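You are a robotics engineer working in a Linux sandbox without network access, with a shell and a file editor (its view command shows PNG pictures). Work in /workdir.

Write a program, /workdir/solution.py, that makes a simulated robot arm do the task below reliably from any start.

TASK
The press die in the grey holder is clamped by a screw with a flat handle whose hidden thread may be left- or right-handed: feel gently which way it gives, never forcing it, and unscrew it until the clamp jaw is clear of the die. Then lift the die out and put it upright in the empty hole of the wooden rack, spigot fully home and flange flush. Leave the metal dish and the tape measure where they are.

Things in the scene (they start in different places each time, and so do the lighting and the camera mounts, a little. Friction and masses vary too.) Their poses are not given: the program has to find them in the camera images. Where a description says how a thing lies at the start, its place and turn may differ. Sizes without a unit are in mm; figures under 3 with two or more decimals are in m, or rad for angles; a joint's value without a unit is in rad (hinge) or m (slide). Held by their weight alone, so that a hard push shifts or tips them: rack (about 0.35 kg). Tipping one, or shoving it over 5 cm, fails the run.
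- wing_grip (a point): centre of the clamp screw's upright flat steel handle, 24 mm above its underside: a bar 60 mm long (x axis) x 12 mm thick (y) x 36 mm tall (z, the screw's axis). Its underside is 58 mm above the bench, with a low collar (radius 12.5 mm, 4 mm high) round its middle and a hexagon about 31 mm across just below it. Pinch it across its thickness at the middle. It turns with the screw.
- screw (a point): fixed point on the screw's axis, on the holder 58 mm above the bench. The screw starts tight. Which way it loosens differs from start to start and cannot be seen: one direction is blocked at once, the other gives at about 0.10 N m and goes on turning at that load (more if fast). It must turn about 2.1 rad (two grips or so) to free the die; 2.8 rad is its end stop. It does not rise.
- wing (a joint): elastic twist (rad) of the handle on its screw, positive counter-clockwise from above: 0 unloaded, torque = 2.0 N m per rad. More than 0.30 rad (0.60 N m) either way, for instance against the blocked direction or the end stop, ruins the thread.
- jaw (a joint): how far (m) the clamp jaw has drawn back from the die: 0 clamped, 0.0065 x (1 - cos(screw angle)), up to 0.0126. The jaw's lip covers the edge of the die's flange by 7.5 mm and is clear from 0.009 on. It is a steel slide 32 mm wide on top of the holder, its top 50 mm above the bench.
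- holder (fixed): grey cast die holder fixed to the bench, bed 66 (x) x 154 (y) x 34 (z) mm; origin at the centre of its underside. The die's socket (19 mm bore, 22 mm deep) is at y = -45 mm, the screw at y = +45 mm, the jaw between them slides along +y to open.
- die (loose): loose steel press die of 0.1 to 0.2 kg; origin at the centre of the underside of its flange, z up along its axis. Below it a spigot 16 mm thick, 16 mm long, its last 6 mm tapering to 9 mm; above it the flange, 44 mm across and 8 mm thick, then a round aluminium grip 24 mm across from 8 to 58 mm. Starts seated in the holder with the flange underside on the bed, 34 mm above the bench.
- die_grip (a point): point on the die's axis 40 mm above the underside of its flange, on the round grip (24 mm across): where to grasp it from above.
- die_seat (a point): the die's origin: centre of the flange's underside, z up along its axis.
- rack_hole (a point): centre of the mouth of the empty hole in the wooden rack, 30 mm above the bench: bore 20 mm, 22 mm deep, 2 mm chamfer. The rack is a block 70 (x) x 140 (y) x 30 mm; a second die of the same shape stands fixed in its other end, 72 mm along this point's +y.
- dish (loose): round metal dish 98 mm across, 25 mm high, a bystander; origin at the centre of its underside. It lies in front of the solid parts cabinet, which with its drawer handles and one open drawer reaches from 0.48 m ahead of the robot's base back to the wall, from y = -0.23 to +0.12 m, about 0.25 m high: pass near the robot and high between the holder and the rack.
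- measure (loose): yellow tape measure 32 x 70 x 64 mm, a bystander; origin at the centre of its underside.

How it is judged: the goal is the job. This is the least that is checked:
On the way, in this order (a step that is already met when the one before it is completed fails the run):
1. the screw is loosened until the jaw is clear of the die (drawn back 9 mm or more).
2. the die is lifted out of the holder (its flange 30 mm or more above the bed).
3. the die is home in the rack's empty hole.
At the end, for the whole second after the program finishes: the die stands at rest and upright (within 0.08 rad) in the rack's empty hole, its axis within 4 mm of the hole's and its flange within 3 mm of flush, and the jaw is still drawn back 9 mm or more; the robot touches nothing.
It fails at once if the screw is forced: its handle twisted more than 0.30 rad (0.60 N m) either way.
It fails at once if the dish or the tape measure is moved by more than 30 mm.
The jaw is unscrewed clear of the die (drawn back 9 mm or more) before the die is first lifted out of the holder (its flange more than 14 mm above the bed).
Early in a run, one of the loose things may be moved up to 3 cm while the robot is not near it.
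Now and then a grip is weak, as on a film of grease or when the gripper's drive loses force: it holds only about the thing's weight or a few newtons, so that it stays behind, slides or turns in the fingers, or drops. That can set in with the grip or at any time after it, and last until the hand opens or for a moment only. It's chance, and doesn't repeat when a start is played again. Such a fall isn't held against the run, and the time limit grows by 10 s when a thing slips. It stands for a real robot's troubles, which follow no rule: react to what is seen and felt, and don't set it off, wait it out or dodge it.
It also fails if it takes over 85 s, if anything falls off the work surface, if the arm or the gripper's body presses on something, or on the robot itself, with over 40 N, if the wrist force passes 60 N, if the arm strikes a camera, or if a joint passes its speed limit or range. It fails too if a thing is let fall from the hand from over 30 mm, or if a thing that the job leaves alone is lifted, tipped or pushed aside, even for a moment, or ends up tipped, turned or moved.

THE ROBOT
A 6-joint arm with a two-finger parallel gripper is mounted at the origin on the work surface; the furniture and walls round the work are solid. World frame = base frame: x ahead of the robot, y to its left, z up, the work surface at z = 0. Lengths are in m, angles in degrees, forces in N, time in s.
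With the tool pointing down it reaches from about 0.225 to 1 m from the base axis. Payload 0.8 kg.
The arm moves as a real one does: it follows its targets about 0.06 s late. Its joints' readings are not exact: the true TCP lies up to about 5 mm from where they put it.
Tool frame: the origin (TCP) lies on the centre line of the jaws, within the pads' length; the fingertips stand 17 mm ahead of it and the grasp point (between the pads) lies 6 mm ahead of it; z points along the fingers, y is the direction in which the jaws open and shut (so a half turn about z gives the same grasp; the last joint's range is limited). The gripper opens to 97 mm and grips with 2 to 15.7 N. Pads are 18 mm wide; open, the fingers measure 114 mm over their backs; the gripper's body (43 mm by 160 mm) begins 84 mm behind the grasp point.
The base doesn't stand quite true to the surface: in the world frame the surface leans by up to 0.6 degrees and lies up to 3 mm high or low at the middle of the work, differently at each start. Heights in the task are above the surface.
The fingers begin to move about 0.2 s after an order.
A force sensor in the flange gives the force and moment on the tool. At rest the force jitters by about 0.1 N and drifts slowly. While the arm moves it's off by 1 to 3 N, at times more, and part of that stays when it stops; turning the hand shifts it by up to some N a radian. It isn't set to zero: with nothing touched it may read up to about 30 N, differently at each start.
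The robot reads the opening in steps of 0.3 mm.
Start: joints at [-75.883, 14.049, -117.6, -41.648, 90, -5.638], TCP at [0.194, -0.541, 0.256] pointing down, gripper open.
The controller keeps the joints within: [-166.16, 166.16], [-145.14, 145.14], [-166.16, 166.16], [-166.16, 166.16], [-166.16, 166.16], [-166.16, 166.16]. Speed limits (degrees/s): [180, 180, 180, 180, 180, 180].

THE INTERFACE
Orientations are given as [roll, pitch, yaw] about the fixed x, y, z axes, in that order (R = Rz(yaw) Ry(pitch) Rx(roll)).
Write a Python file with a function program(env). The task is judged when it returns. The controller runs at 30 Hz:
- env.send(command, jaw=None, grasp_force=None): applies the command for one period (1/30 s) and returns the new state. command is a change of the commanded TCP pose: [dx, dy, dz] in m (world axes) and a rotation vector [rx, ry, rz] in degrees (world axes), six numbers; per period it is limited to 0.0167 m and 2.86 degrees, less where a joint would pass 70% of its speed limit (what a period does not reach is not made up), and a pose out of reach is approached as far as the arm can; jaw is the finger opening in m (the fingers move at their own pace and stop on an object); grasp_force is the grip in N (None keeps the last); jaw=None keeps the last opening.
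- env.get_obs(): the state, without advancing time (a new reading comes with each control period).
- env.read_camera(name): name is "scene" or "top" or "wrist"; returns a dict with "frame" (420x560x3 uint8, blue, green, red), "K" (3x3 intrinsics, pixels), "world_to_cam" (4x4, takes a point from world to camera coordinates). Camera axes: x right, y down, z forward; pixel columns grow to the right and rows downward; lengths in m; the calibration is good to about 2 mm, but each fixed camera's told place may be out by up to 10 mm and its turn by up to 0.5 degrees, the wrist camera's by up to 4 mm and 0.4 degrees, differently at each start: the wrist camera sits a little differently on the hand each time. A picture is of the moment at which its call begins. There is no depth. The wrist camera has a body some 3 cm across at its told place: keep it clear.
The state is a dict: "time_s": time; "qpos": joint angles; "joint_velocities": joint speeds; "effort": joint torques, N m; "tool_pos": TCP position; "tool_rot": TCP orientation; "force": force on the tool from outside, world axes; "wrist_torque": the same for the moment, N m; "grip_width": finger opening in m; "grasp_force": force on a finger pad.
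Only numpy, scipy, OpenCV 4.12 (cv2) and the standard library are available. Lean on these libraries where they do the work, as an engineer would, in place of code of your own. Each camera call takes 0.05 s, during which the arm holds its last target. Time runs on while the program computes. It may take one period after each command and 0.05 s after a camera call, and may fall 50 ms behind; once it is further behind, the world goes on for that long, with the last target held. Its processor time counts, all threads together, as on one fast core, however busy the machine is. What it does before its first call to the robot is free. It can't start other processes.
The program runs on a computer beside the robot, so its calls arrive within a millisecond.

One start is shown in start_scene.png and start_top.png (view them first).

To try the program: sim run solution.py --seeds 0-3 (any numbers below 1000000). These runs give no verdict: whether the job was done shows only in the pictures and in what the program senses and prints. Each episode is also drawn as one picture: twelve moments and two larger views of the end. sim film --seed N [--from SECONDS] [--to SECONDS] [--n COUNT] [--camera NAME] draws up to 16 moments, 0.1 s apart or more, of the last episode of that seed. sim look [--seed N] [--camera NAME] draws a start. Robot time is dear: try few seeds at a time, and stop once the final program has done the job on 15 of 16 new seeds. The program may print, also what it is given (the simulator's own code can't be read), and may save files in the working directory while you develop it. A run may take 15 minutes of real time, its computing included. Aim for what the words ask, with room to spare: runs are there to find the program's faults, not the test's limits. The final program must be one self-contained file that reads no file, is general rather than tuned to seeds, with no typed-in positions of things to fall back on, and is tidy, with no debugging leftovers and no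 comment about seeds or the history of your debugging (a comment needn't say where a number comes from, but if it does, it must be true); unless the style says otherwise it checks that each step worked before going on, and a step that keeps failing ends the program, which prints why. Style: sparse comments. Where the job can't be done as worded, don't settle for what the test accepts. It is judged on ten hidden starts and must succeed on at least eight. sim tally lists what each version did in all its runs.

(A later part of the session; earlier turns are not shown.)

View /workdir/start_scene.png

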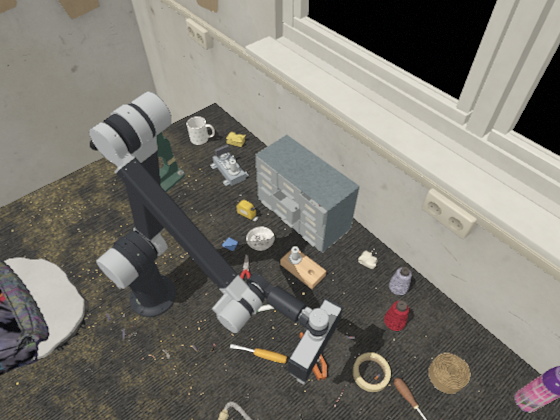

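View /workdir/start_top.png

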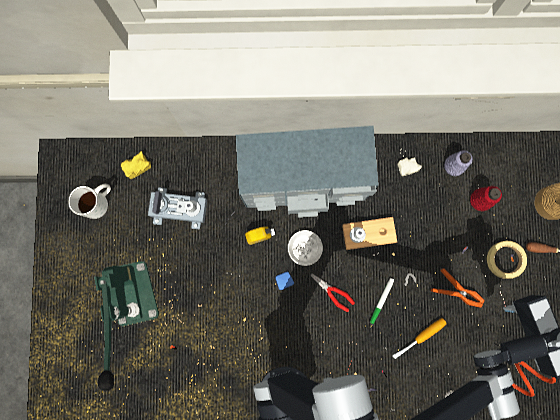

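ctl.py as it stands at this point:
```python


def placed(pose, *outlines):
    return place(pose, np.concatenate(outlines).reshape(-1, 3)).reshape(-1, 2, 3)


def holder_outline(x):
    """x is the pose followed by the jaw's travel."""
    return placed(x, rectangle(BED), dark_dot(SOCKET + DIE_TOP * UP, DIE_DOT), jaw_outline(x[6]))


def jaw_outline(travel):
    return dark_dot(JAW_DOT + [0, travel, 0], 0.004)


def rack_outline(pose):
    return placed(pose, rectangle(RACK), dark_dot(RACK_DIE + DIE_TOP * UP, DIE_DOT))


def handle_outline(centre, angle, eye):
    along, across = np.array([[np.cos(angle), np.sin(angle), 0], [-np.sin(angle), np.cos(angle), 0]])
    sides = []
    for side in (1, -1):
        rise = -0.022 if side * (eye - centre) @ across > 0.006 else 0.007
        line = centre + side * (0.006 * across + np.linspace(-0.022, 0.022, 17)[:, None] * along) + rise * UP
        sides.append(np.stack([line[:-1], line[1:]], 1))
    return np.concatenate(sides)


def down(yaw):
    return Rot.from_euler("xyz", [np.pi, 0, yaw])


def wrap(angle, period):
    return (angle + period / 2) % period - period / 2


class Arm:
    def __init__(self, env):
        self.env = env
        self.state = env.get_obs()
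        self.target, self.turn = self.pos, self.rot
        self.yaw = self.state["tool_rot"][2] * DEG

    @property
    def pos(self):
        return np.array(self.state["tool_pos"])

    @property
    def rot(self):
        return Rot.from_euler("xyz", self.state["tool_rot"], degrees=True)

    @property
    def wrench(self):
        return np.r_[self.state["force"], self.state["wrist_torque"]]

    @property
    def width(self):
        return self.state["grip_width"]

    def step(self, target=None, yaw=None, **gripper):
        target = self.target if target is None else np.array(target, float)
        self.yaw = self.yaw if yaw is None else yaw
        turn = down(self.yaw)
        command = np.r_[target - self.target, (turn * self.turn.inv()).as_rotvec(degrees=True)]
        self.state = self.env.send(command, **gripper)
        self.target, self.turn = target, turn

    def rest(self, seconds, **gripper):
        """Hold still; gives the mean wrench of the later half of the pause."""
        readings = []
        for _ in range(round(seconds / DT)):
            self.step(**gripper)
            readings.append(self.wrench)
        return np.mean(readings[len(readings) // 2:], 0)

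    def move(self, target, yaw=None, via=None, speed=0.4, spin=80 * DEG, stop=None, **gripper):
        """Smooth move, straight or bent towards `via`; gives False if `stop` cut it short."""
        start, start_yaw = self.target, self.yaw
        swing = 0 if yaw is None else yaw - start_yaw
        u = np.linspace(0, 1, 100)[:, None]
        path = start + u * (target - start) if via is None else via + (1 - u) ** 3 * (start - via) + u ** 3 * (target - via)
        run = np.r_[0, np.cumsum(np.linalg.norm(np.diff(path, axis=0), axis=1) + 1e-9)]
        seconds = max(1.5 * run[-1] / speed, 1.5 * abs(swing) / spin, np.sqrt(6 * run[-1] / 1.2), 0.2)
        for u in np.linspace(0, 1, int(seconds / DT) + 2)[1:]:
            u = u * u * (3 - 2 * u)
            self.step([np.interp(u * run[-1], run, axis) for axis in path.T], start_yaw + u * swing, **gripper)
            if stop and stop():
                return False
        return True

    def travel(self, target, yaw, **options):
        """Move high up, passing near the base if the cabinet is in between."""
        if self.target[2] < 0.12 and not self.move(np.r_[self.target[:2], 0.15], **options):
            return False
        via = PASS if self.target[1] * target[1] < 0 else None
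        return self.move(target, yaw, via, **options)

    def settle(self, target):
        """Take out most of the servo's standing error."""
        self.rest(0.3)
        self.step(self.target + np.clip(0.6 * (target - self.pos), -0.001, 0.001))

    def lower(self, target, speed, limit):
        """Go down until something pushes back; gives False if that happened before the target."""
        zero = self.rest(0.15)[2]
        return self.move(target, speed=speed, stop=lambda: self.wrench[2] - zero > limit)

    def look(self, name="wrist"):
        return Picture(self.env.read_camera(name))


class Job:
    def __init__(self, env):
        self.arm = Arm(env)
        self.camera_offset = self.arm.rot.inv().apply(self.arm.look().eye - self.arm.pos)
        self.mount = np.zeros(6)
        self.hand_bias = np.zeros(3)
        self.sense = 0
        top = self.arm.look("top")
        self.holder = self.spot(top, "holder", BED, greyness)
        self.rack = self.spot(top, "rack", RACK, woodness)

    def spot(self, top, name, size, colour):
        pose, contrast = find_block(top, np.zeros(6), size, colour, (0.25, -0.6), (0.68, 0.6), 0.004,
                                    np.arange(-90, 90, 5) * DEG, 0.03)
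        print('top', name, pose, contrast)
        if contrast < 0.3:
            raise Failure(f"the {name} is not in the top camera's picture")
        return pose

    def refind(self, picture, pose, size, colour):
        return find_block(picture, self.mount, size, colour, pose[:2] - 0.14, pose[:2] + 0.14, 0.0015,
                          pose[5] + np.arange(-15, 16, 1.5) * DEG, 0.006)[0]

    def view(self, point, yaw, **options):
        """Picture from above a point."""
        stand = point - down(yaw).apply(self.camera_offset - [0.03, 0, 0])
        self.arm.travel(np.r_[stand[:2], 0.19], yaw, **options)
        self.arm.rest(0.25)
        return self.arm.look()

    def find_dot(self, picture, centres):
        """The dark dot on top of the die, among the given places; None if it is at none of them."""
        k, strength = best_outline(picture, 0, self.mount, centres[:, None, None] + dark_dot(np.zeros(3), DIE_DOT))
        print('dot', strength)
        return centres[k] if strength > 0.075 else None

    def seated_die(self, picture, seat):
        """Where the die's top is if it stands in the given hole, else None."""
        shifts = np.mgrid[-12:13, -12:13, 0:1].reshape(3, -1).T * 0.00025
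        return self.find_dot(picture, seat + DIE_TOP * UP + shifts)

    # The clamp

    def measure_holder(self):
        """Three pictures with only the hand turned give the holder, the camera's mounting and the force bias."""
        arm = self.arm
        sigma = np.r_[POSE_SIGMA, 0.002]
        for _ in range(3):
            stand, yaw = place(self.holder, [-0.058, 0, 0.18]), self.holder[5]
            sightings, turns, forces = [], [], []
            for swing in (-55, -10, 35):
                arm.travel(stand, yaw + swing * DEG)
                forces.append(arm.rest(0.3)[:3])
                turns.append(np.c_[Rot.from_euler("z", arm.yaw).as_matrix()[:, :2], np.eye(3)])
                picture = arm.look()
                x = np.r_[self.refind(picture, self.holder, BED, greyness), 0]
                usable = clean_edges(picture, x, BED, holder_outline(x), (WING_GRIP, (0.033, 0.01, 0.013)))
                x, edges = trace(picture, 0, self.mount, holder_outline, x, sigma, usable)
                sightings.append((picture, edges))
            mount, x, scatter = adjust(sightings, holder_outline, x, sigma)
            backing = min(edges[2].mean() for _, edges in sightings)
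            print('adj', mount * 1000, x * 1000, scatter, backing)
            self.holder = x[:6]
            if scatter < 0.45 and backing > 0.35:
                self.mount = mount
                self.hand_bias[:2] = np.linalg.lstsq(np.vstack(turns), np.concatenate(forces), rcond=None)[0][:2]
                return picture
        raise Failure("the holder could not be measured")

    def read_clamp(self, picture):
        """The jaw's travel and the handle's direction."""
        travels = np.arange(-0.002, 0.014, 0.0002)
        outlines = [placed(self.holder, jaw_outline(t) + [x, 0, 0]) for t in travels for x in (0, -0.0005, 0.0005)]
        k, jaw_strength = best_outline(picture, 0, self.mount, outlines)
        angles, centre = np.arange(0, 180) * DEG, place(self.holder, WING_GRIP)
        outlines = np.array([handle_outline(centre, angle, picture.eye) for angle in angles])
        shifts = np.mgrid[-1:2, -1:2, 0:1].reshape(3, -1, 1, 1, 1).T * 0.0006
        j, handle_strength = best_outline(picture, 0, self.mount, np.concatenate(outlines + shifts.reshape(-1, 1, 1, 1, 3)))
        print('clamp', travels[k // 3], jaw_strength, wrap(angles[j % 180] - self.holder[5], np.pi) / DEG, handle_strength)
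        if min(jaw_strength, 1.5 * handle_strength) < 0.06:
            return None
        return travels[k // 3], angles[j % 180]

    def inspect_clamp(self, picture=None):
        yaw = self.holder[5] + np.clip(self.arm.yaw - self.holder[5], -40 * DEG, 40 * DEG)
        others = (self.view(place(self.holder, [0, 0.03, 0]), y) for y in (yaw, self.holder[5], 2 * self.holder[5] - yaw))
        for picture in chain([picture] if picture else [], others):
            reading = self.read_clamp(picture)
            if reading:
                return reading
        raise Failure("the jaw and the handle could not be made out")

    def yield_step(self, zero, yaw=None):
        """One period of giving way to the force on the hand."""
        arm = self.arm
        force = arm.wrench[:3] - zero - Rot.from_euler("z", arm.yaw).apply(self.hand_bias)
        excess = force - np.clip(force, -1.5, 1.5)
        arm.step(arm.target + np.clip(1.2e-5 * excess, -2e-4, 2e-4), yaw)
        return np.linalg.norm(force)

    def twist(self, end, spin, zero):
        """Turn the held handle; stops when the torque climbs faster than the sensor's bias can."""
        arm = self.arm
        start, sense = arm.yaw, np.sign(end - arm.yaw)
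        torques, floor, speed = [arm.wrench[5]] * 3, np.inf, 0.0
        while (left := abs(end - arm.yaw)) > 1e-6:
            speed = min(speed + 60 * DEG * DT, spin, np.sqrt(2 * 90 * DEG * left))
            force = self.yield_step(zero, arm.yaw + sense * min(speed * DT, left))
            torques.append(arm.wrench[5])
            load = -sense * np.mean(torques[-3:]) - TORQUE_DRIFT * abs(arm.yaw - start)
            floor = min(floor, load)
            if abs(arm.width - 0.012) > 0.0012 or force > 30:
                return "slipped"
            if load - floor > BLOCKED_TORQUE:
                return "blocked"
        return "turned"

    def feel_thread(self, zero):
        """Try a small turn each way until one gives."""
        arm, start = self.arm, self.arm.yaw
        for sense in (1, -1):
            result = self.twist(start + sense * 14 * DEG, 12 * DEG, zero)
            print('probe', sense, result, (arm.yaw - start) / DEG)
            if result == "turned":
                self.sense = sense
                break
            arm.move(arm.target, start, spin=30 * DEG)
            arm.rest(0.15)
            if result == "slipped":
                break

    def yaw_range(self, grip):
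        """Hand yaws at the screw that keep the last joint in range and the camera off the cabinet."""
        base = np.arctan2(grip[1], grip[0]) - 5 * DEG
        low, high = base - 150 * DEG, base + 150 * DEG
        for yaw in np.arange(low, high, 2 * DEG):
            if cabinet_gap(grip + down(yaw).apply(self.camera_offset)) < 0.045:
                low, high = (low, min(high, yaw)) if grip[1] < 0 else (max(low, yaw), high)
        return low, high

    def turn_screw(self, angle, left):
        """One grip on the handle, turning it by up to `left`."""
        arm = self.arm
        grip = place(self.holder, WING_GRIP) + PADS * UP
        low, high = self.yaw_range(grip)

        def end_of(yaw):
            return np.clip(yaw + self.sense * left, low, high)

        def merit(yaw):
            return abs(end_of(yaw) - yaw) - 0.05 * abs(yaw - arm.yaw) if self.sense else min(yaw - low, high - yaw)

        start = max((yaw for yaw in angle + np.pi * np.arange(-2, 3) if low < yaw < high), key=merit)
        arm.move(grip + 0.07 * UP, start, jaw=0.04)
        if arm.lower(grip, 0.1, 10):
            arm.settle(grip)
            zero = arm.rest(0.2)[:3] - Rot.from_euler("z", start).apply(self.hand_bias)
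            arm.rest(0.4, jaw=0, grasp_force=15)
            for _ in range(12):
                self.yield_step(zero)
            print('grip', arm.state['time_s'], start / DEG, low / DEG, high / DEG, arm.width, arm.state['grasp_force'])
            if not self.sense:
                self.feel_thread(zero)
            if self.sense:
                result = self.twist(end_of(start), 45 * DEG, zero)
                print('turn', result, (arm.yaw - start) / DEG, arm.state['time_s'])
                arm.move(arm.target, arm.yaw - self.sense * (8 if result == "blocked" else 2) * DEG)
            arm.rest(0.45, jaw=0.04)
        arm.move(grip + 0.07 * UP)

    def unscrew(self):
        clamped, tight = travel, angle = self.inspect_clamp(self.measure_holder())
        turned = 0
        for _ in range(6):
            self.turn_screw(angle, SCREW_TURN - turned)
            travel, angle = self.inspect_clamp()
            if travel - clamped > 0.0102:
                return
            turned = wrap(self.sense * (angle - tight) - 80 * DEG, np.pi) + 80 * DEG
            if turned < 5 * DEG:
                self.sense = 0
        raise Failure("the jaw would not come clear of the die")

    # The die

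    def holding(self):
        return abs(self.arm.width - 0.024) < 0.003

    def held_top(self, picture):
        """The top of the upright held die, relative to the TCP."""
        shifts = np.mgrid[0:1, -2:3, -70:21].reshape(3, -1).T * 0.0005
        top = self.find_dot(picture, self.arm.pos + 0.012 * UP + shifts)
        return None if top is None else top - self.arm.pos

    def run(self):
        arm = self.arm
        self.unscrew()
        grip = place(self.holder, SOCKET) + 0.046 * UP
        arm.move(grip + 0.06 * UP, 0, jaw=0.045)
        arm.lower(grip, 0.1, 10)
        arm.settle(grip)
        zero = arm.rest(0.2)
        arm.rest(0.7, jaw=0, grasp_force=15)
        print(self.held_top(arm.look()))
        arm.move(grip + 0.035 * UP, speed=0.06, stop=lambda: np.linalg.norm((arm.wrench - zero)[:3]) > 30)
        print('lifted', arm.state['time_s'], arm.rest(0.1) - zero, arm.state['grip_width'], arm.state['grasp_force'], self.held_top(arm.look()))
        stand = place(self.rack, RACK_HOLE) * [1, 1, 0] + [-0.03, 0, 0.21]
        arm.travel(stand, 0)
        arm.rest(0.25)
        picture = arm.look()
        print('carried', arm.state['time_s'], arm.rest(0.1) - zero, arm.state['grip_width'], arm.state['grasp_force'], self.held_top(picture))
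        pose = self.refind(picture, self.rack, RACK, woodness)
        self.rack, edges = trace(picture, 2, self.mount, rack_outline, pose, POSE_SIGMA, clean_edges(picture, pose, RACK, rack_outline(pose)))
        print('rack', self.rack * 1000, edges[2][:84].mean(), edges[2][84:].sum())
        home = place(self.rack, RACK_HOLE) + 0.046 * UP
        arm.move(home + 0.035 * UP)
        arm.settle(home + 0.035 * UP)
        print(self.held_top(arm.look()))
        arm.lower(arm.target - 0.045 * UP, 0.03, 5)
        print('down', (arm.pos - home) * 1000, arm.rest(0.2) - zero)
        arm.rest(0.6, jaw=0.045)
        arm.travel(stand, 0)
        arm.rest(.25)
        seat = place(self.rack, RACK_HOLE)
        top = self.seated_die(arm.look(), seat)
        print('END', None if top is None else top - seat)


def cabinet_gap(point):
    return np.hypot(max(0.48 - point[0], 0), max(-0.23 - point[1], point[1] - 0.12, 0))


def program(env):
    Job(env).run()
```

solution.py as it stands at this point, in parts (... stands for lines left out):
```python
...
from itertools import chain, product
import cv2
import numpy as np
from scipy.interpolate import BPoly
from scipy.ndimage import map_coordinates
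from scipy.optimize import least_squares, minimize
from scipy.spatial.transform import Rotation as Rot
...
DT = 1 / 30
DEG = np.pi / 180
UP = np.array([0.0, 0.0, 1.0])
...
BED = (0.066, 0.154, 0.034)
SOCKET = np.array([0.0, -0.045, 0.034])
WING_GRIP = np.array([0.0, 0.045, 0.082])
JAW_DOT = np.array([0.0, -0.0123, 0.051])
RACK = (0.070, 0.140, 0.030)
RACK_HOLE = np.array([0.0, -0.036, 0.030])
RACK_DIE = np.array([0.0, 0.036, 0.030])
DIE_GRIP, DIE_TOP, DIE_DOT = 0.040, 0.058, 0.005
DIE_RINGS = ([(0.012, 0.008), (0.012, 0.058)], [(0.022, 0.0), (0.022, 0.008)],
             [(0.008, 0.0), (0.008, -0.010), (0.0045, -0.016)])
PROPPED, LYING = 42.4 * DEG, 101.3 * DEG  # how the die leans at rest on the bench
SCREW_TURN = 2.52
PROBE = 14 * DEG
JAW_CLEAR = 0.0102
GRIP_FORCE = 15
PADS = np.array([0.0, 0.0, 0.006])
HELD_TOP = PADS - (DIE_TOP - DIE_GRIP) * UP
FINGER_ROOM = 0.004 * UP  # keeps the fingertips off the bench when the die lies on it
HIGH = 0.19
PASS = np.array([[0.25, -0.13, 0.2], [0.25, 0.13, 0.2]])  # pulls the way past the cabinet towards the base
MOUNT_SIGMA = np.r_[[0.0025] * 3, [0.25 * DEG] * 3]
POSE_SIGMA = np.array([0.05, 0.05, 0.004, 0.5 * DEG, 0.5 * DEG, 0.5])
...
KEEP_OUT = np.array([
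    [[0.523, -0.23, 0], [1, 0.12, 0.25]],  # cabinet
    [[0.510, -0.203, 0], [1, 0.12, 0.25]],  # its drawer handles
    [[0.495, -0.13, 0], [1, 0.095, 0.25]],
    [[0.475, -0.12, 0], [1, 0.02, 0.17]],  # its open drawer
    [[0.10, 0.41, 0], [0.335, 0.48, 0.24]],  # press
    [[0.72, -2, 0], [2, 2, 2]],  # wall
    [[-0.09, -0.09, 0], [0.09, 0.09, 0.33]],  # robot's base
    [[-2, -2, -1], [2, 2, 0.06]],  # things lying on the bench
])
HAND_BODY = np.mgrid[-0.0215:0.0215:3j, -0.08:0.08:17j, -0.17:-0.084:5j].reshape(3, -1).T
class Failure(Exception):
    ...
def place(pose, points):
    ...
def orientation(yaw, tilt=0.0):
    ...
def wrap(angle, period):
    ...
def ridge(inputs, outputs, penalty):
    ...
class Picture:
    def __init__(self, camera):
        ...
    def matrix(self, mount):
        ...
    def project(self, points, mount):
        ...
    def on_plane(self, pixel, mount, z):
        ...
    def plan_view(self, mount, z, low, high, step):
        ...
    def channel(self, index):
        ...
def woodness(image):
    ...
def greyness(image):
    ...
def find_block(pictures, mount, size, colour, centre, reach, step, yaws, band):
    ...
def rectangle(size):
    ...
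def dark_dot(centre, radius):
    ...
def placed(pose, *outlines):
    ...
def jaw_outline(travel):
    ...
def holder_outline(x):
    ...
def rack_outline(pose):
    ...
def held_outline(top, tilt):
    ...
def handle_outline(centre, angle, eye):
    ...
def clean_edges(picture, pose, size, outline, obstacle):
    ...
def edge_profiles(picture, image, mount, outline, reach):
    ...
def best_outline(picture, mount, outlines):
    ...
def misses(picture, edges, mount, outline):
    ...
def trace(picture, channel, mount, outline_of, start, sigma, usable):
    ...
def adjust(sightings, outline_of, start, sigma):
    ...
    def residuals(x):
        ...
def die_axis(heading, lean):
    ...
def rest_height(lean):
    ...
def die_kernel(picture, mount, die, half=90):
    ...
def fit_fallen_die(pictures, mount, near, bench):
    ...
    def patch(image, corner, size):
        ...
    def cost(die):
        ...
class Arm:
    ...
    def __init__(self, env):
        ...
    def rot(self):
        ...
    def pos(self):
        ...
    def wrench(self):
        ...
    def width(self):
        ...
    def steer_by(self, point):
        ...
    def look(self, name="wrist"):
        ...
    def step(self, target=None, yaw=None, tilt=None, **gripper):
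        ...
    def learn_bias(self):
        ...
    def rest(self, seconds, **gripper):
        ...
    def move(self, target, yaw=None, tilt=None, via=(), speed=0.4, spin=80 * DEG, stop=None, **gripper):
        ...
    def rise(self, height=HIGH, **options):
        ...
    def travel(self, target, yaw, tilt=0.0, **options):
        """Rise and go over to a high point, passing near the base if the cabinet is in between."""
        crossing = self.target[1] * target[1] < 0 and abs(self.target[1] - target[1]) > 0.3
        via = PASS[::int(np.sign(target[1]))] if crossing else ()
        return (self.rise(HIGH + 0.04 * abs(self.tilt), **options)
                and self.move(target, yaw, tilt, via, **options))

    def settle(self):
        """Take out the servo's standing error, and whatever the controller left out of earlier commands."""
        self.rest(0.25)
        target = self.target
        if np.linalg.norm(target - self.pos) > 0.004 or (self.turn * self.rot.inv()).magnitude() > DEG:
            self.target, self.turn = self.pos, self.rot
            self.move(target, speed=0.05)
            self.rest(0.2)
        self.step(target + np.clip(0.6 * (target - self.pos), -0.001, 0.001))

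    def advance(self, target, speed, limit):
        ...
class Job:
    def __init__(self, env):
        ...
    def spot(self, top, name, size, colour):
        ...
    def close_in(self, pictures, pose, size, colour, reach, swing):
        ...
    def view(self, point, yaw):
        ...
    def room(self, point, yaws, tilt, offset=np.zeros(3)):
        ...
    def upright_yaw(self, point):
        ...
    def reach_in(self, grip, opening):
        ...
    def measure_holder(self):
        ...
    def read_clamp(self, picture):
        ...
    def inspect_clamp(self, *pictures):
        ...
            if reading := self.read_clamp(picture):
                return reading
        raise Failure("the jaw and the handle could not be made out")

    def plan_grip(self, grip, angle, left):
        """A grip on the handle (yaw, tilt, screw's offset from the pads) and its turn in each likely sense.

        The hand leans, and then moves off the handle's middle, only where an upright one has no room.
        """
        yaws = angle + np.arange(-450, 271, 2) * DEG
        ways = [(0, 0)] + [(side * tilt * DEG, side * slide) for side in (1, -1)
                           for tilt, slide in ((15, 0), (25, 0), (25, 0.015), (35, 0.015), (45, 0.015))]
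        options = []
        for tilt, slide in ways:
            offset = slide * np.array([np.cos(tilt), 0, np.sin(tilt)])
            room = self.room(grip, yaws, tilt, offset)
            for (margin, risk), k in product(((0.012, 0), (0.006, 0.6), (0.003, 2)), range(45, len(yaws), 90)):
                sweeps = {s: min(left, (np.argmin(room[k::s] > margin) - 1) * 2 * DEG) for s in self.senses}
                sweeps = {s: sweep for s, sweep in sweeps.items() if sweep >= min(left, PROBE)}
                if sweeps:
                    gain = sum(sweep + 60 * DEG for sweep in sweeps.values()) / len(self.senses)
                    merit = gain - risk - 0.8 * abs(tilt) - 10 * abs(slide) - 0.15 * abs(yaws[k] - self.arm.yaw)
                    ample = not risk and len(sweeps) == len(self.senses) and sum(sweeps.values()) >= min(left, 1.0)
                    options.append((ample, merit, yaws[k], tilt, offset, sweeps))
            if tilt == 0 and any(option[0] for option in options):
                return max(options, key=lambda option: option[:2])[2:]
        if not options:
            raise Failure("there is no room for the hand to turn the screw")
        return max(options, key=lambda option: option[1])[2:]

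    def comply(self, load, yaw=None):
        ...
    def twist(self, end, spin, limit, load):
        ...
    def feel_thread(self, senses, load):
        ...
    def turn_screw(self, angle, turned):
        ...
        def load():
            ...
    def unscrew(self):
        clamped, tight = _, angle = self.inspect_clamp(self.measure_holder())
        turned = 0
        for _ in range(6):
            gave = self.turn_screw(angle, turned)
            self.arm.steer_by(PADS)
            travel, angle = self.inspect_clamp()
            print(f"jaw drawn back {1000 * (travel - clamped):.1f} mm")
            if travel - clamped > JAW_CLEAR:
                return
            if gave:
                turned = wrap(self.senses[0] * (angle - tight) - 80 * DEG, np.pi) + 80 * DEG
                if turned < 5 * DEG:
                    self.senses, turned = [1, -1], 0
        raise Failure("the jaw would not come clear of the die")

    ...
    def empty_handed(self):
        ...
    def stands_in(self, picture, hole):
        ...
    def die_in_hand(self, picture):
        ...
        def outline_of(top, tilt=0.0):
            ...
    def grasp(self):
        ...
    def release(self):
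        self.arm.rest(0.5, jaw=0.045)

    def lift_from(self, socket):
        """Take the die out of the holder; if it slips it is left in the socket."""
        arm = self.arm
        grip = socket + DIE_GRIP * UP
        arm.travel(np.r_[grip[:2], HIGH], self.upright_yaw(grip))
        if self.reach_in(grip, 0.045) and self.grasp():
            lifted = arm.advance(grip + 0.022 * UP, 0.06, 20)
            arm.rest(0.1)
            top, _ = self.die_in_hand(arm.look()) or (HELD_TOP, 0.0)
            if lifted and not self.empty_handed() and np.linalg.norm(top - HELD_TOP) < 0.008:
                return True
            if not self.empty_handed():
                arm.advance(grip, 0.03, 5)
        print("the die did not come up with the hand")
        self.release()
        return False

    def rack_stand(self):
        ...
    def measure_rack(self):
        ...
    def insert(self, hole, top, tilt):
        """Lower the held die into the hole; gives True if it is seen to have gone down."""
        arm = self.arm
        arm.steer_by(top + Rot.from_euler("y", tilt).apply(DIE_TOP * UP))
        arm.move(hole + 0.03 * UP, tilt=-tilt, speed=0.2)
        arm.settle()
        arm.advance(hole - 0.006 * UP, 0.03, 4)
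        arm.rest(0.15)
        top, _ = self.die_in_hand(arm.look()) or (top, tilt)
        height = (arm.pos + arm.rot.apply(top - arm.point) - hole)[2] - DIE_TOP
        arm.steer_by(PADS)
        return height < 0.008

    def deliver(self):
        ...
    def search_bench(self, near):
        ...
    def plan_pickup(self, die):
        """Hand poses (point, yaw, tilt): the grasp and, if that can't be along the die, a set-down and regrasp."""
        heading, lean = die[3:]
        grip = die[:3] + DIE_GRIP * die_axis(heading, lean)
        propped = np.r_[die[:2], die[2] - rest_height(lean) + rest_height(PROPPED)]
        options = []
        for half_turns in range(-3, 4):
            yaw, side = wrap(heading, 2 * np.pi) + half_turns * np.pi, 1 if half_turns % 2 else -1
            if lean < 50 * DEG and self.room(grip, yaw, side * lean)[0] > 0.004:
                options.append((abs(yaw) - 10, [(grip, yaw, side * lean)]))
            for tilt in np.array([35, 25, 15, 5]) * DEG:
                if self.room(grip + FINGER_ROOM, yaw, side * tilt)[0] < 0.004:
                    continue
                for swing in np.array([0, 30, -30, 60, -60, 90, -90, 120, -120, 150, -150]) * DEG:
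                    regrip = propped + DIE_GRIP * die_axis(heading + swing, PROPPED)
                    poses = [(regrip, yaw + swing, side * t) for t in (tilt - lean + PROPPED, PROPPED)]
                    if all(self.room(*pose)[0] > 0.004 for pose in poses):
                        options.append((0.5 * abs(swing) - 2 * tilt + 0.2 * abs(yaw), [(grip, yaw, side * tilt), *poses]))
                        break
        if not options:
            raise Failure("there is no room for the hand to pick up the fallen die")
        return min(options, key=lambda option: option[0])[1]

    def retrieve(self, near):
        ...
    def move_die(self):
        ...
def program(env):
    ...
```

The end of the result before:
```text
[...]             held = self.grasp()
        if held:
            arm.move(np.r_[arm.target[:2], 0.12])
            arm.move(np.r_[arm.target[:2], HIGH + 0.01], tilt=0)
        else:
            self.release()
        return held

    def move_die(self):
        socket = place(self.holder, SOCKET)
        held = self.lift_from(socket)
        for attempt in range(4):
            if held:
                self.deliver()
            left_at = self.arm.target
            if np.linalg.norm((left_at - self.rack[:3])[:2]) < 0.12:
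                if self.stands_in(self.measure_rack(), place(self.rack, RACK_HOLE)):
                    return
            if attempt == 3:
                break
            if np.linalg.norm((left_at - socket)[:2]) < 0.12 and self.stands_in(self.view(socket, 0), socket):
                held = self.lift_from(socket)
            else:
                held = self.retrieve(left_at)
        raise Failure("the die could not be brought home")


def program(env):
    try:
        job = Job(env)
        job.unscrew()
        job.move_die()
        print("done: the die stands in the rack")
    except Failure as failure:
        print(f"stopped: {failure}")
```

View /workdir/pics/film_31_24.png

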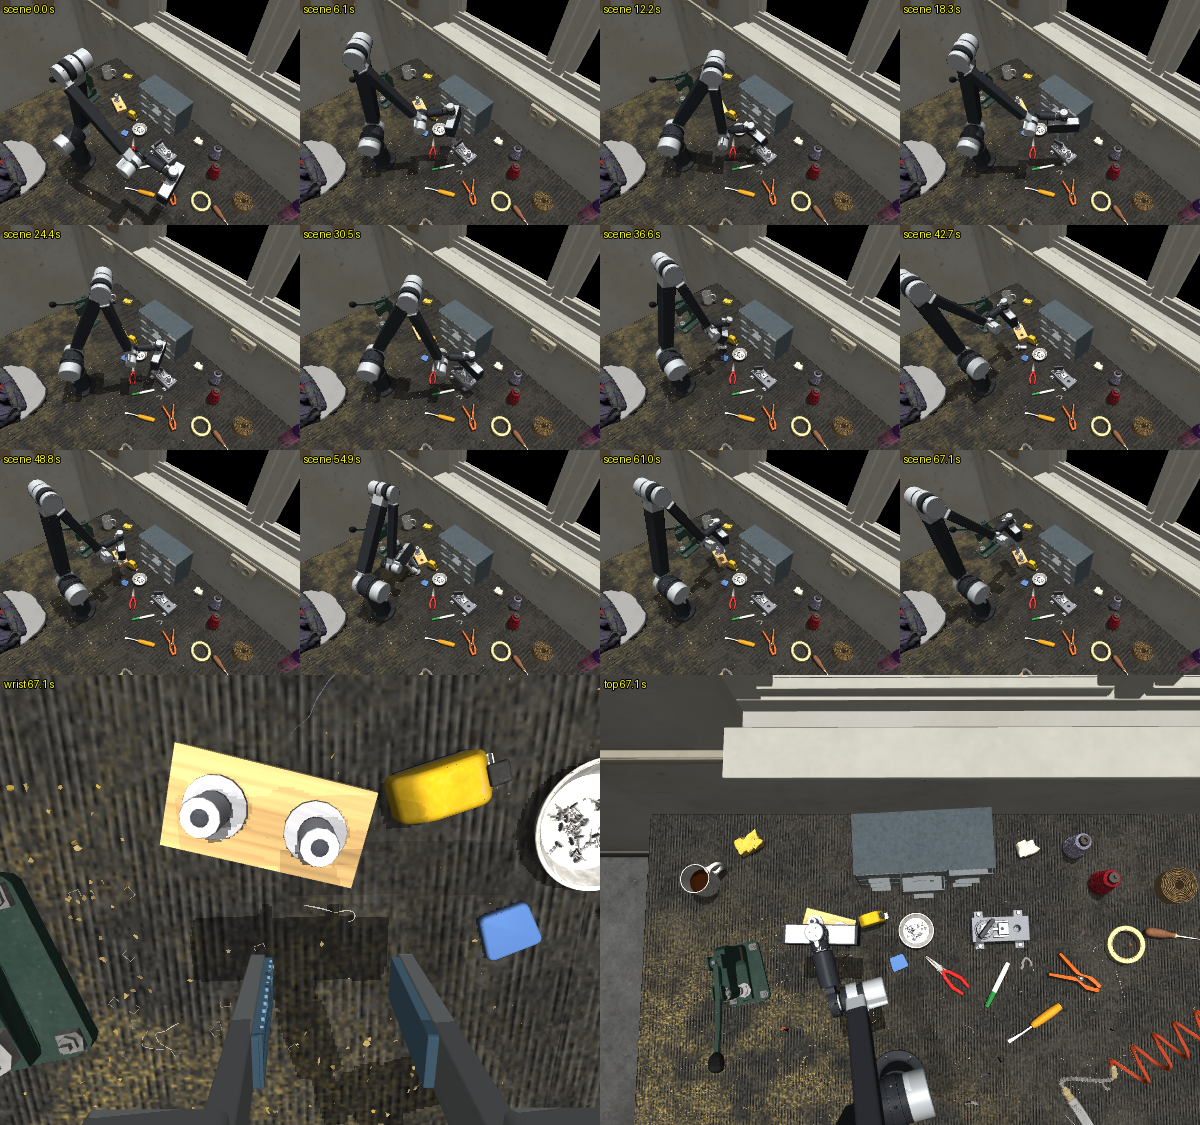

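```bash
cd /workdir; cat > e9.py <<'E'
exec(open('ed.py').read())
rep("self.arm.rest(0.5, jaw=0.045)","self.arm.rest(0.5, jaw=0.037)")
rep('''            if lifted and not self.empty_handed() and np.linalg.norm(top - HELD_TOP) < 0.008:
''','''            firm = not self.empty_handed() and arm.state["grasp_force"] > GRIP_FORCE / 2
            if lifted and firm and np.linalg.norm(top - HELD_TOP) < 0.008:
''')
rep('print("the die did not come up with the hand")','print("the die did not come up firmly with the hand")')
rep('''        arm.move(hole + 0.03 * UP, tilt=-tilt, speed=0.2)
        arm.settle()
        arm.advance(hole - 0.006 * UP, 0.03, 4)
        arm.rest(0.15)
''','''        if arm.move(hole + 0.03 * UP, tilt=-tilt, speed=0.2, stop=self.empty_handed):
            arm.settle()
            arm.advance(hole - 0.007 * UP, 0.03, 4)
        arm.rest(0.15)
''')
between("    def rise(","    def settle",'''    def travel(self, target, yaw, **options):
        """Rise and go over to a high point, passing near the base if the cabinet is in between."""
        height = HIGH + 0.04 * abs(self.tilt)
        if self.target[2] < height - 0.01 and not self.move(np.r_[self.target[:2], height], **options):
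            return False
        crossing = self.target[1] * target[1] < 0 and abs(self.target[1] - target[1]) > 0.3
        return self.move(target, yaw, 0, PASS[::int(np.sign(target[1]))] if crossing else (), **options)

''')
rep('''                        options.append((0.5 * abs(swing) - 2 * tilt + 0.2 * abs(yaw), [(grip, yaw, side * tilt), *poses]))
''','''                        cost = 0.5 * abs(swing) - 2 * tilt + 0.2 * abs(yaw)
                        options.append((cost, [(grip, yaw, side * tilt), *poses]))
''')
rep('''        clamped, tight = _, angle = self.inspect_clamp(self.measure_holder())
        turned = 0
''','''        clamped, tight = self.inspect_clamp(self.measure_holder())
        angle, turned = tight, 0
''')
rep("The hand leans, and then moves off the handle's middle, only where an upright one has no room.","The hand leans, or leans and moves off the handle's middle, only where an upright one is cramped.")
open('solution.py','w').write(s)
E
python3 e9.py; awk 'length>120' solution.py; sim run solution.py --seeds 200-207
```

```text
seed 200: ran (31.92 s, 0.25 s of it while the program computed)
  peaks (forces smoothed over 0.04 s; joint_speed as a share of its limit): {'wrist_N': 13.2, 'joint_speed': 0.53}
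  printed:
    trying the screw anticlockwise: turned
    handle turned after 144 degrees
    jaw drawn back 11.0 mm
    done: the die stands in the rack
seed 201: ran (38.87 s, 0.18 s of it while the program computed)
  peaks (forces smoothed over 0.04 s; joint_speed as a share of its limit): {'wrist_N': 17.94, 'joint_speed': 0.48}
  printed:
    trying the screw anticlockwise: turned
    handle turned after 112 degrees
    jaw drawn back 8.4 mm
    handle turned after 35 degrees
    jaw drawn back 12.2 mm
    done: the die stands in the rack
seed 202: ran (32.52 s, 0.26 s of it while the program computed)
  peaks (forces smoothed over 0.04 s; joint_speed as a share of its limit): {'wrist_N': 12.84, 'joint_speed': 0.53}
  printed:
    trying the screw anticlockwise: blocked
    trying the screw clockwise: turned
    handle turned after -144 degrees
    jaw drawn back 12.2 mm
    done: the die stands in the rack
seed 203: ran (39.58 s, 0.25 s of it while the program computed)
  peaks (forces smoothed over 0.04 s; joint_speed as a share of its limit): {'wrist_N': 15.41, 'joint_speed': 0.48}
  printed:
    trying the screw anticlockwise: turned
    handle turned after 144 degrees
    jaw drawn back 11.0 mm
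    the die did not come up firmly with the hand
    done: the die stands in the rack
seed 204: ran (32.36 s, 0.16 s of it while the program computed)
  peaks (forces smoothed over 0.04 s; joint_speed as a share of its limit): {'wrist_N': 14.96, 'joint_speed': 0.47}
  printed:
    trying the screw anticlockwise: turned
    handle turned after 144 degrees
    jaw drawn back 11.2 mm
    done: the die stands in the rack
seed 205: ran (32.42 s, 0.25 s of it while the program computed)
  peaks (forces smoothed over 0.04 s; joint_speed as a share of its limit): {'wrist_N': 14.17, 'joint_speed': 0.46}
  printed:
    trying the screw anticlockwise: turned
    handle turned after 144 degrees
    jaw drawn back 11.2 mm
    done: the die stands in the rack
seed 206: ran (32.59 s, 0.23 s of it while the program computed)
  peaks (forces smoothed over 0.04 s; joint_speed as a share of its limit): {'wrist_N': 15.65, 'joint_speed': 0.56}
  printed:
    trying the screw anticlockwise: turned
    handle turned after 144 degrees
    jaw drawn back 10.8 mm
    done: the die stands in the rack
seed 207: ran (33.95 s, 0.22 s of it while the program computed)
  peaks (forces smoothed over 0.04 s; joint_speed as a share of its limit): {'wrist_N': 12.58, 'joint_speed': 0.47}
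  printed:
    trying the screw anticlockwise: blocked
    trying the screw clockwise: turned
    handle turned after -140 degrees
    jaw drawn back 12.0 mm
    done: the die stands in the rack
seed 200 drawn, picture: /workdir/pics/film_40_200.png
seed 201 drawn, picture: /workdir/pics/film_40_201.png
seed 202 drawn, picture: /workdir/pics/film_40_202.png
seed 203 drawn, picture: /workdir/pics/film_40_203.png
seed 204 drawn, picture: /workdir/pics/film_40_204.png
seed 205 drawn, picture: /workdir/pics/film_40_205.png
seed 206 drawn, picture: /workdir/pics/film_40_206.png
seed 207 drawn, picture: /workdir/pics/film_40_207.png
8 run
```

```bash
cd /workdir; sim film --seed 203 --from 19 --to 24 --n 12 --camera wrist; sim run solution.py --seeds 208-215
```

View /workdir/pics/part_4_203.png

```text
picture: /workdir/pics/part_4_203.png
seed 208: ran (32.56 s, 0.23 s of it while the program computed)
  peaks (forces smoothed over 0.04 s; joint_speed as a share of its limit): {'wrist_N': 15.29, 'joint_speed': 0.47}
  printed:
    trying the screw anticlockwise: blocked
    trying the screw clockwise: turned
    handle turned after -132 degrees
    jaw drawn back 10.8 mm
    done: the die stands in the rack
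seed 209: ran (31.39 s, 0.23 s of it while the program computed)
  peaks (forces smoothed over 0.04 s; joint_speed as a share of its limit): {'wrist_N': 10.36, 'joint_speed': 0.5}
  printed:
    trying the screw anticlockwise: blocked
    trying the screw clockwise: turned
    handle turned after -144 degrees
    jaw drawn back 11.8 mm
    done: the die stands in the rack
seed 210: ran (63.12 s, 1.27 s of it while the program computed)
  peaks (forces smoothed over 0.04 s; joint_speed as a share of its limit): {'wrist_N': 29.44, 'joint_speed': 0.48}
  printed:
    trying the screw anticlockwise: blocked
    trying the screw clockwise: turned
    handle turned after -26 degrees
    jaw drawn back 0.6 mm
    handle turned after -62 degrees
    jaw drawn back 5.8 mm
    handle blocked after -32 degrees
    jaw drawn back 9.0 mm
    handle turned after -34 degrees
    jaw drawn back 11.6 mm
    done: the die stands in the rack
seed 211: ran (34.23 s, 0.23 s of it while the program computed)
  peaks (forces smoothed over 0.04 s; joint_speed as a share of its limit): {'wrist_N': 11.02, 'joint_speed': 0.48}
  printed:
    trying the screw anticlockwise: blocked
    trying the screw clockwise: turned
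    handle turned after -132 degrees
    jaw drawn back 11.0 mm
    done: the die stands in the rack
seed 212: ran (37.25 s, 0.2 s of it while the program computed)
  peaks (forces smoothed over 0.04 s; joint_speed as a share of its limit): {'wrist_N': 16.51, 'joint_speed': 0.53}
  printed:
    trying the screw anticlockwise: turned
    handle turned after 42 degrees
    jaw drawn back 1.6 mm
    handle turned after 105 degrees
    jaw drawn back 12.2 mm
    done: the die stands in the rack
seed 213: ran (40.42 s, 0.53 s of it while the program computed)
  peaks (forces smoothed over 0.04 s; joint_speed as a share of its limit): {'wrist_N': 11.6, 'joint_speed': 0.5}
  printed:
    trying the screw anticlockwise: turned
    handle turned after 38 degrees
    jaw drawn back 0.8 mm
    handle turned after 106 degrees
    jaw drawn back 11.6 mm
    done: the die stands in the rack
seed 214: ran (31.89 s, 0.23 s of it while the program computed)
  peaks (forces smoothed over 0.04 s; joint_speed as a share of its limit): {'wrist_N': 17.79, 'joint_speed': 0.49}
  printed:
    trying the screw anticlockwise: turned
    handle turned after 144 degrees
    jaw drawn back 11.2 mm
    done: the die stands in the rack
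seed 215: ran (31.58 s, 0.28 s of it while the program computed)
  peaks (forces smoothed over 0.04 s; joint_speed as a share of its limit): {'wrist_N': 15.13, 'joint_speed': 0.47}
  printed:
    trying the screw anticlockwise: turned
    handle turned after 144 degrees
    jaw drawn back 11.0 mm
    done: the die stands in the rack
seed 208 drawn, picture: /workdir/pics/film_48_208.png
seed 209 drawn, picture: /workdir/pics/film_48_209.png
seed 210 drawn, picture: /workdir/pics/film_48_210.png
seed 211 drawn, picture: /workdir/pics/film_48_211.png
seed 212 drawn, picture: /workdir/pics/film_48_212.png
seed 213 drawn, picture: /workdir/pics/film_48_213.png
seed 214 drawn, picture: /workdir/pics/film_48_214.png
seed 215 drawn, picture: /workdir/pics/film_48_215.png
8 run
```

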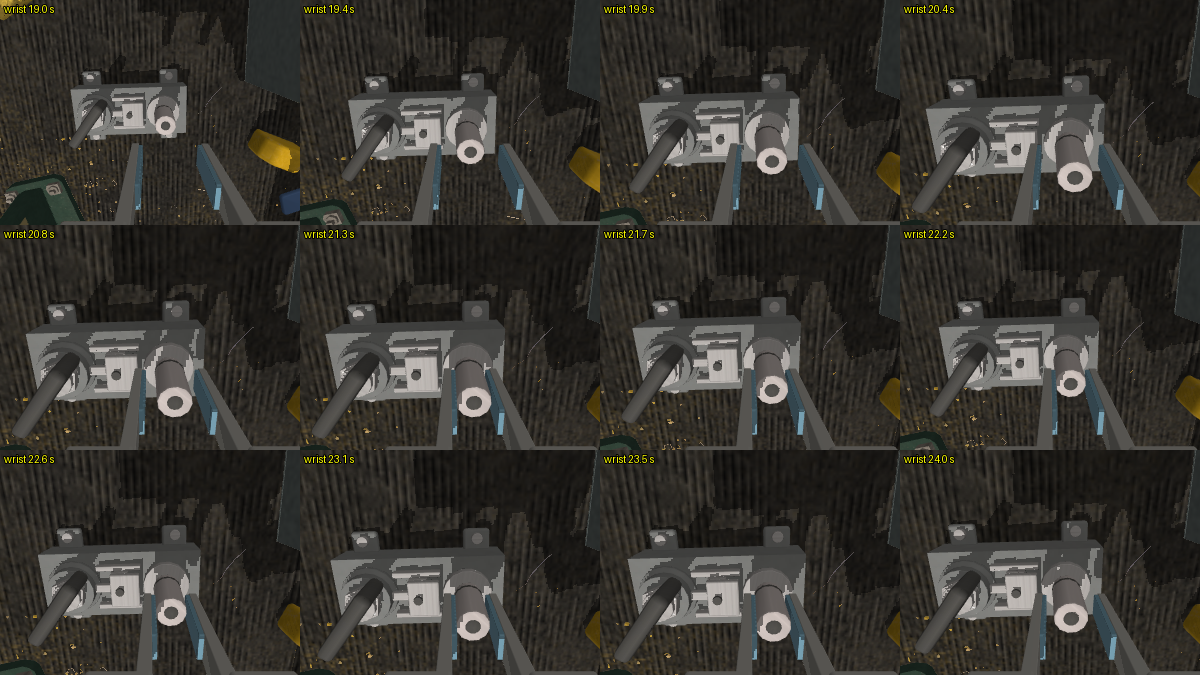

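```bash
cd /workdir; python3 -c "
import cv2,glob,numpy as np
I=[]
for s in range(200,216):
    im=cv2.imread(glob.glob(f'pics/film_*_{s}.png')[0])[675:]; t=np.hstack([im[20:270,130:480],cv2.resize(im[110:330,660:1140],(545,250))]); cv2.putText(t,str(s),(5,20),0,.7,(0,255,255),2); I.append(t)
cv2.imwrite('m.png',np.vstack([np.hstack(I[i:i+2]) for i in range(0,16,2)]))"; sim film --seed 210 --from 34 --to 42 --n 12 --camera top; sim tally | tail -2
```

View /workdir/m.png

View /workdir/pics/part_5_210.png

```text
picture: /workdir/pics/part_5_210.png
version 11, devj.py: 1 runs, on seeds 25; peak wrist force 14 N, highest fall 0 mm, largest shift of a thing to be left alone 0 mm
version 12, solution.py as it stands: 16 runs, on seeds 200-215; peak wrist force 29 N, highest fall 0 mm, largest shift of a thing to be left alone 0 mm
```

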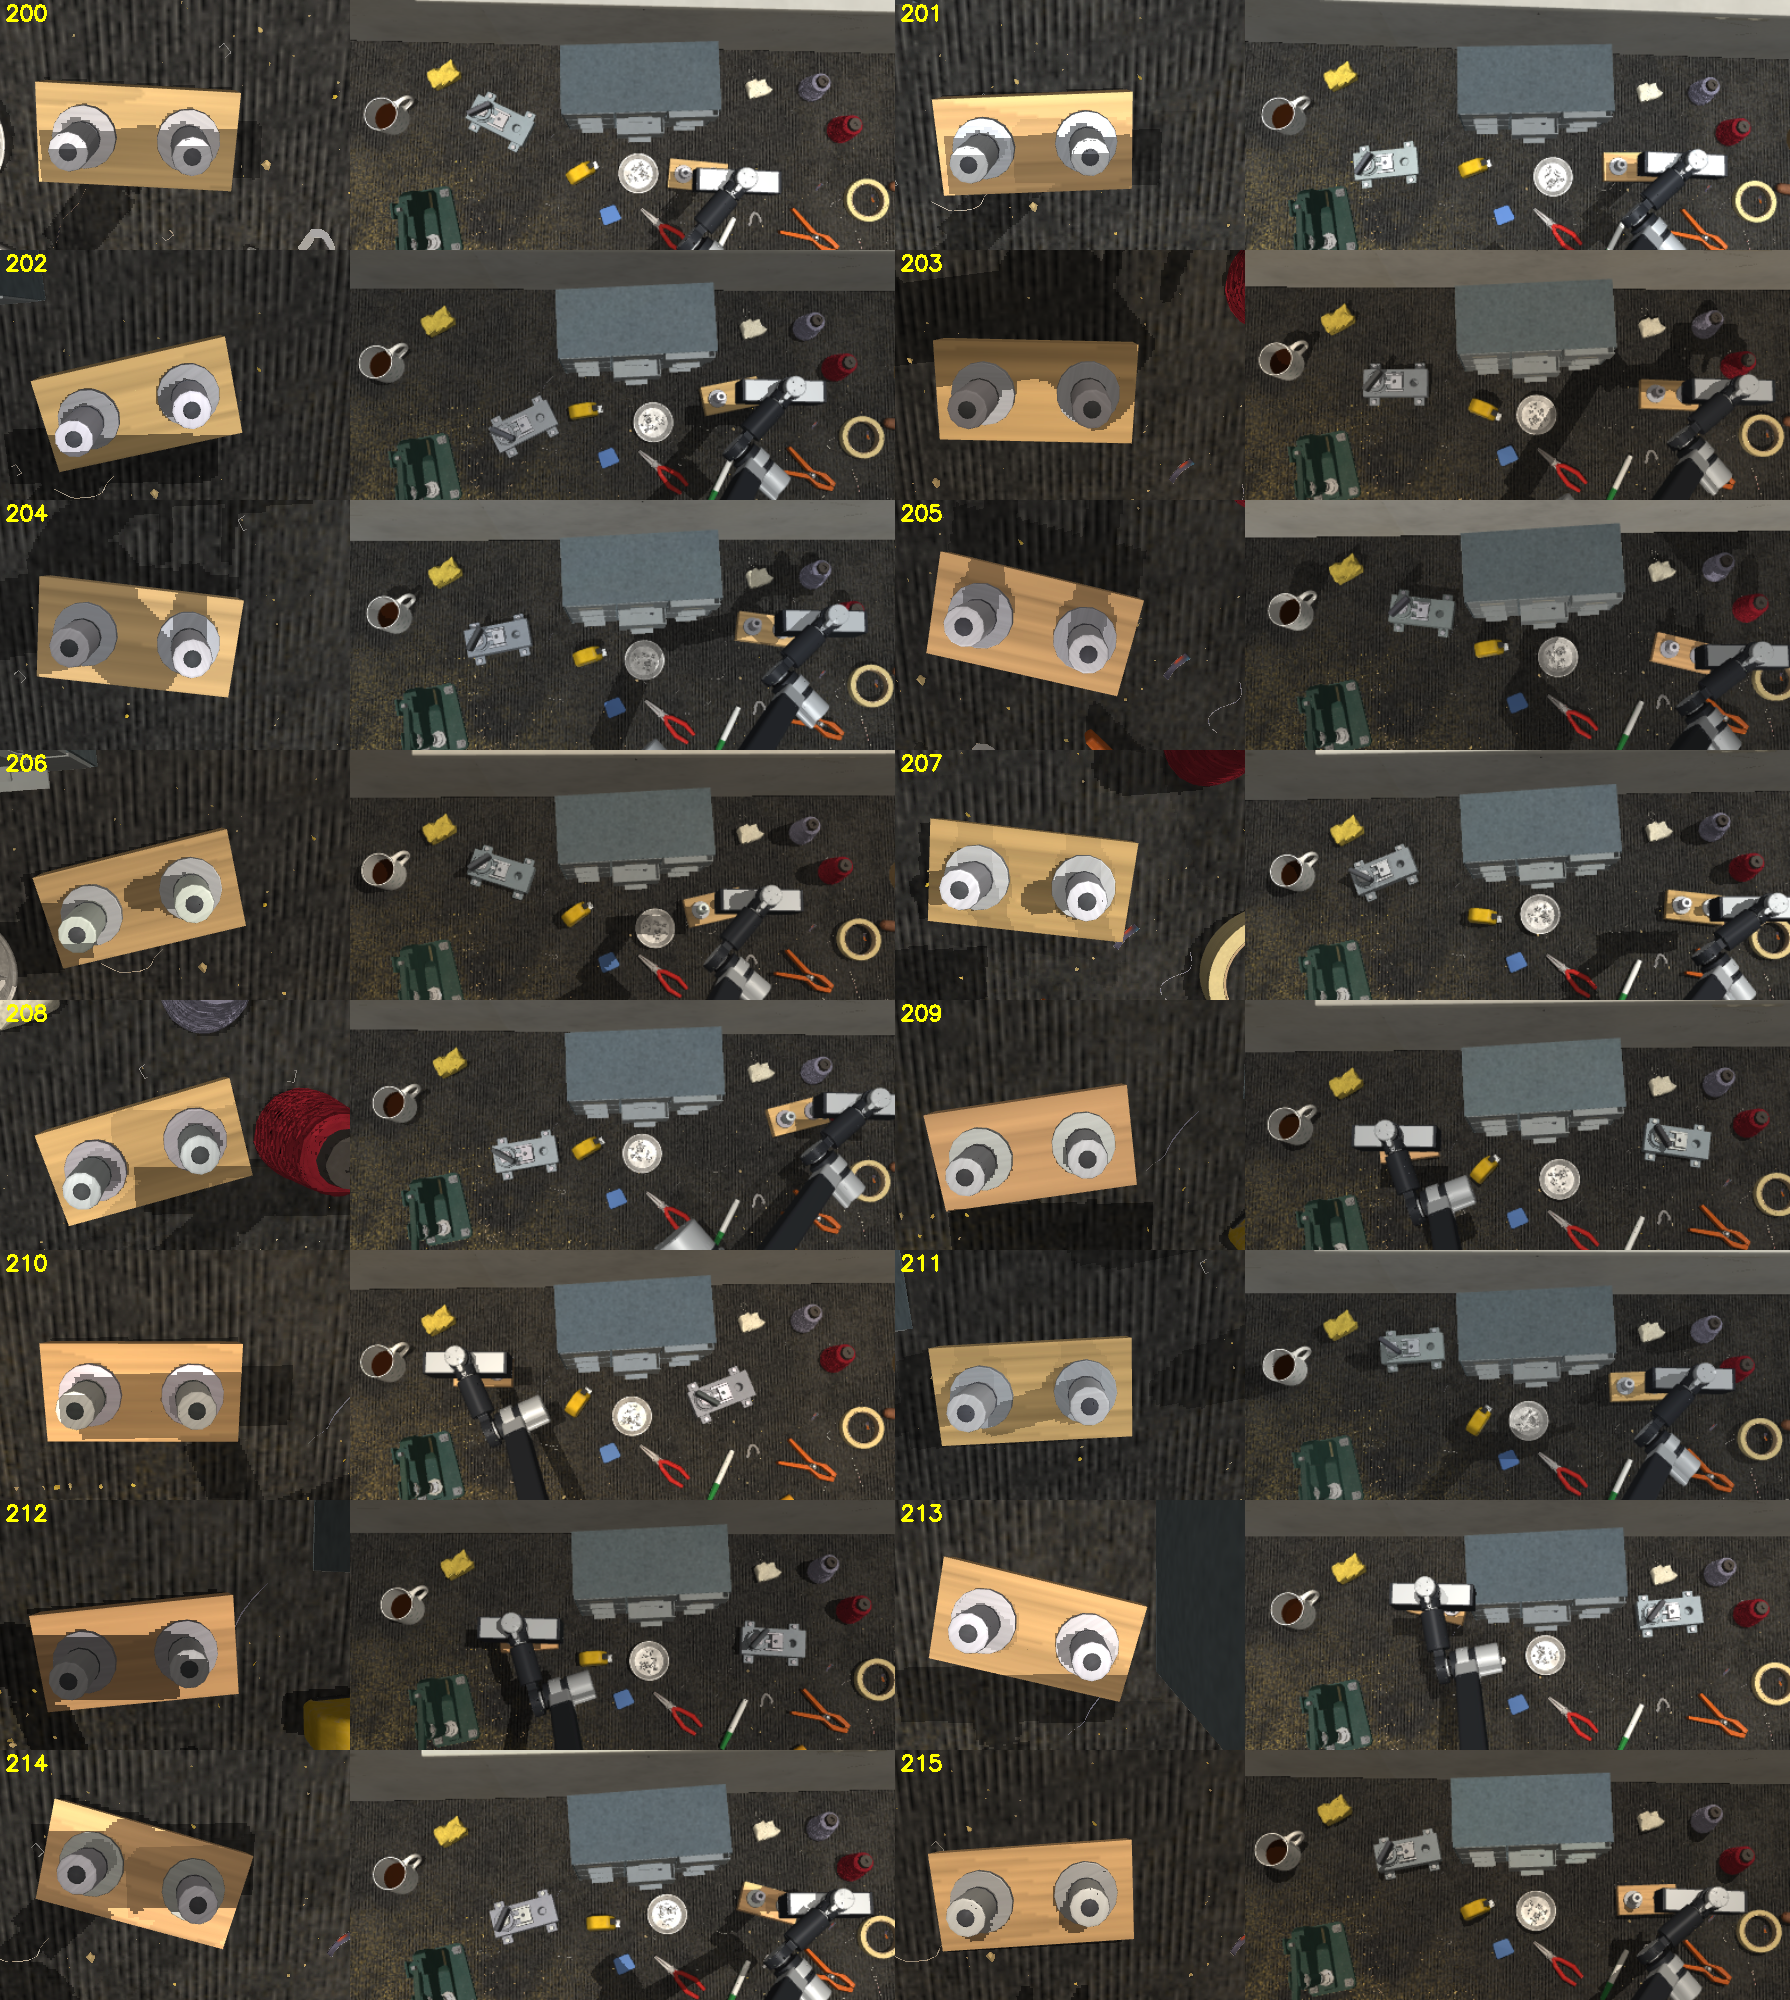

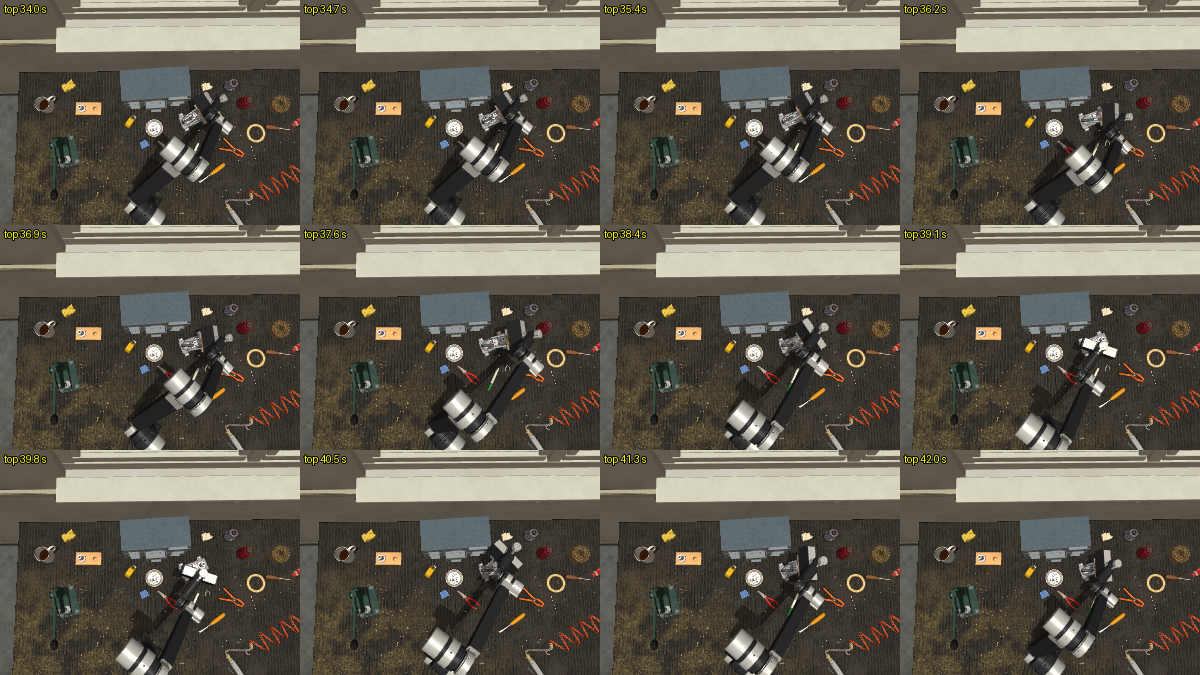

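```bash
cd /workdir; rm -rf d L __pycache__ m*.png; find . -maxdepth 1 -name '*.py' ! -name solution.py -delete; rm -f dist.txt; ls; sim tally | tail -1; grep -n -i -E "seed|open\(|pickle" solution.py
```

```text
pics
solution.py
start_scene.png
start_top.png
version 12, solution.py as it stands: 16 runs, on seeds 200-215; peak wrist force 29 N, highest fall 0 mm, largest shift of a thing to be left alone 0 mm
```

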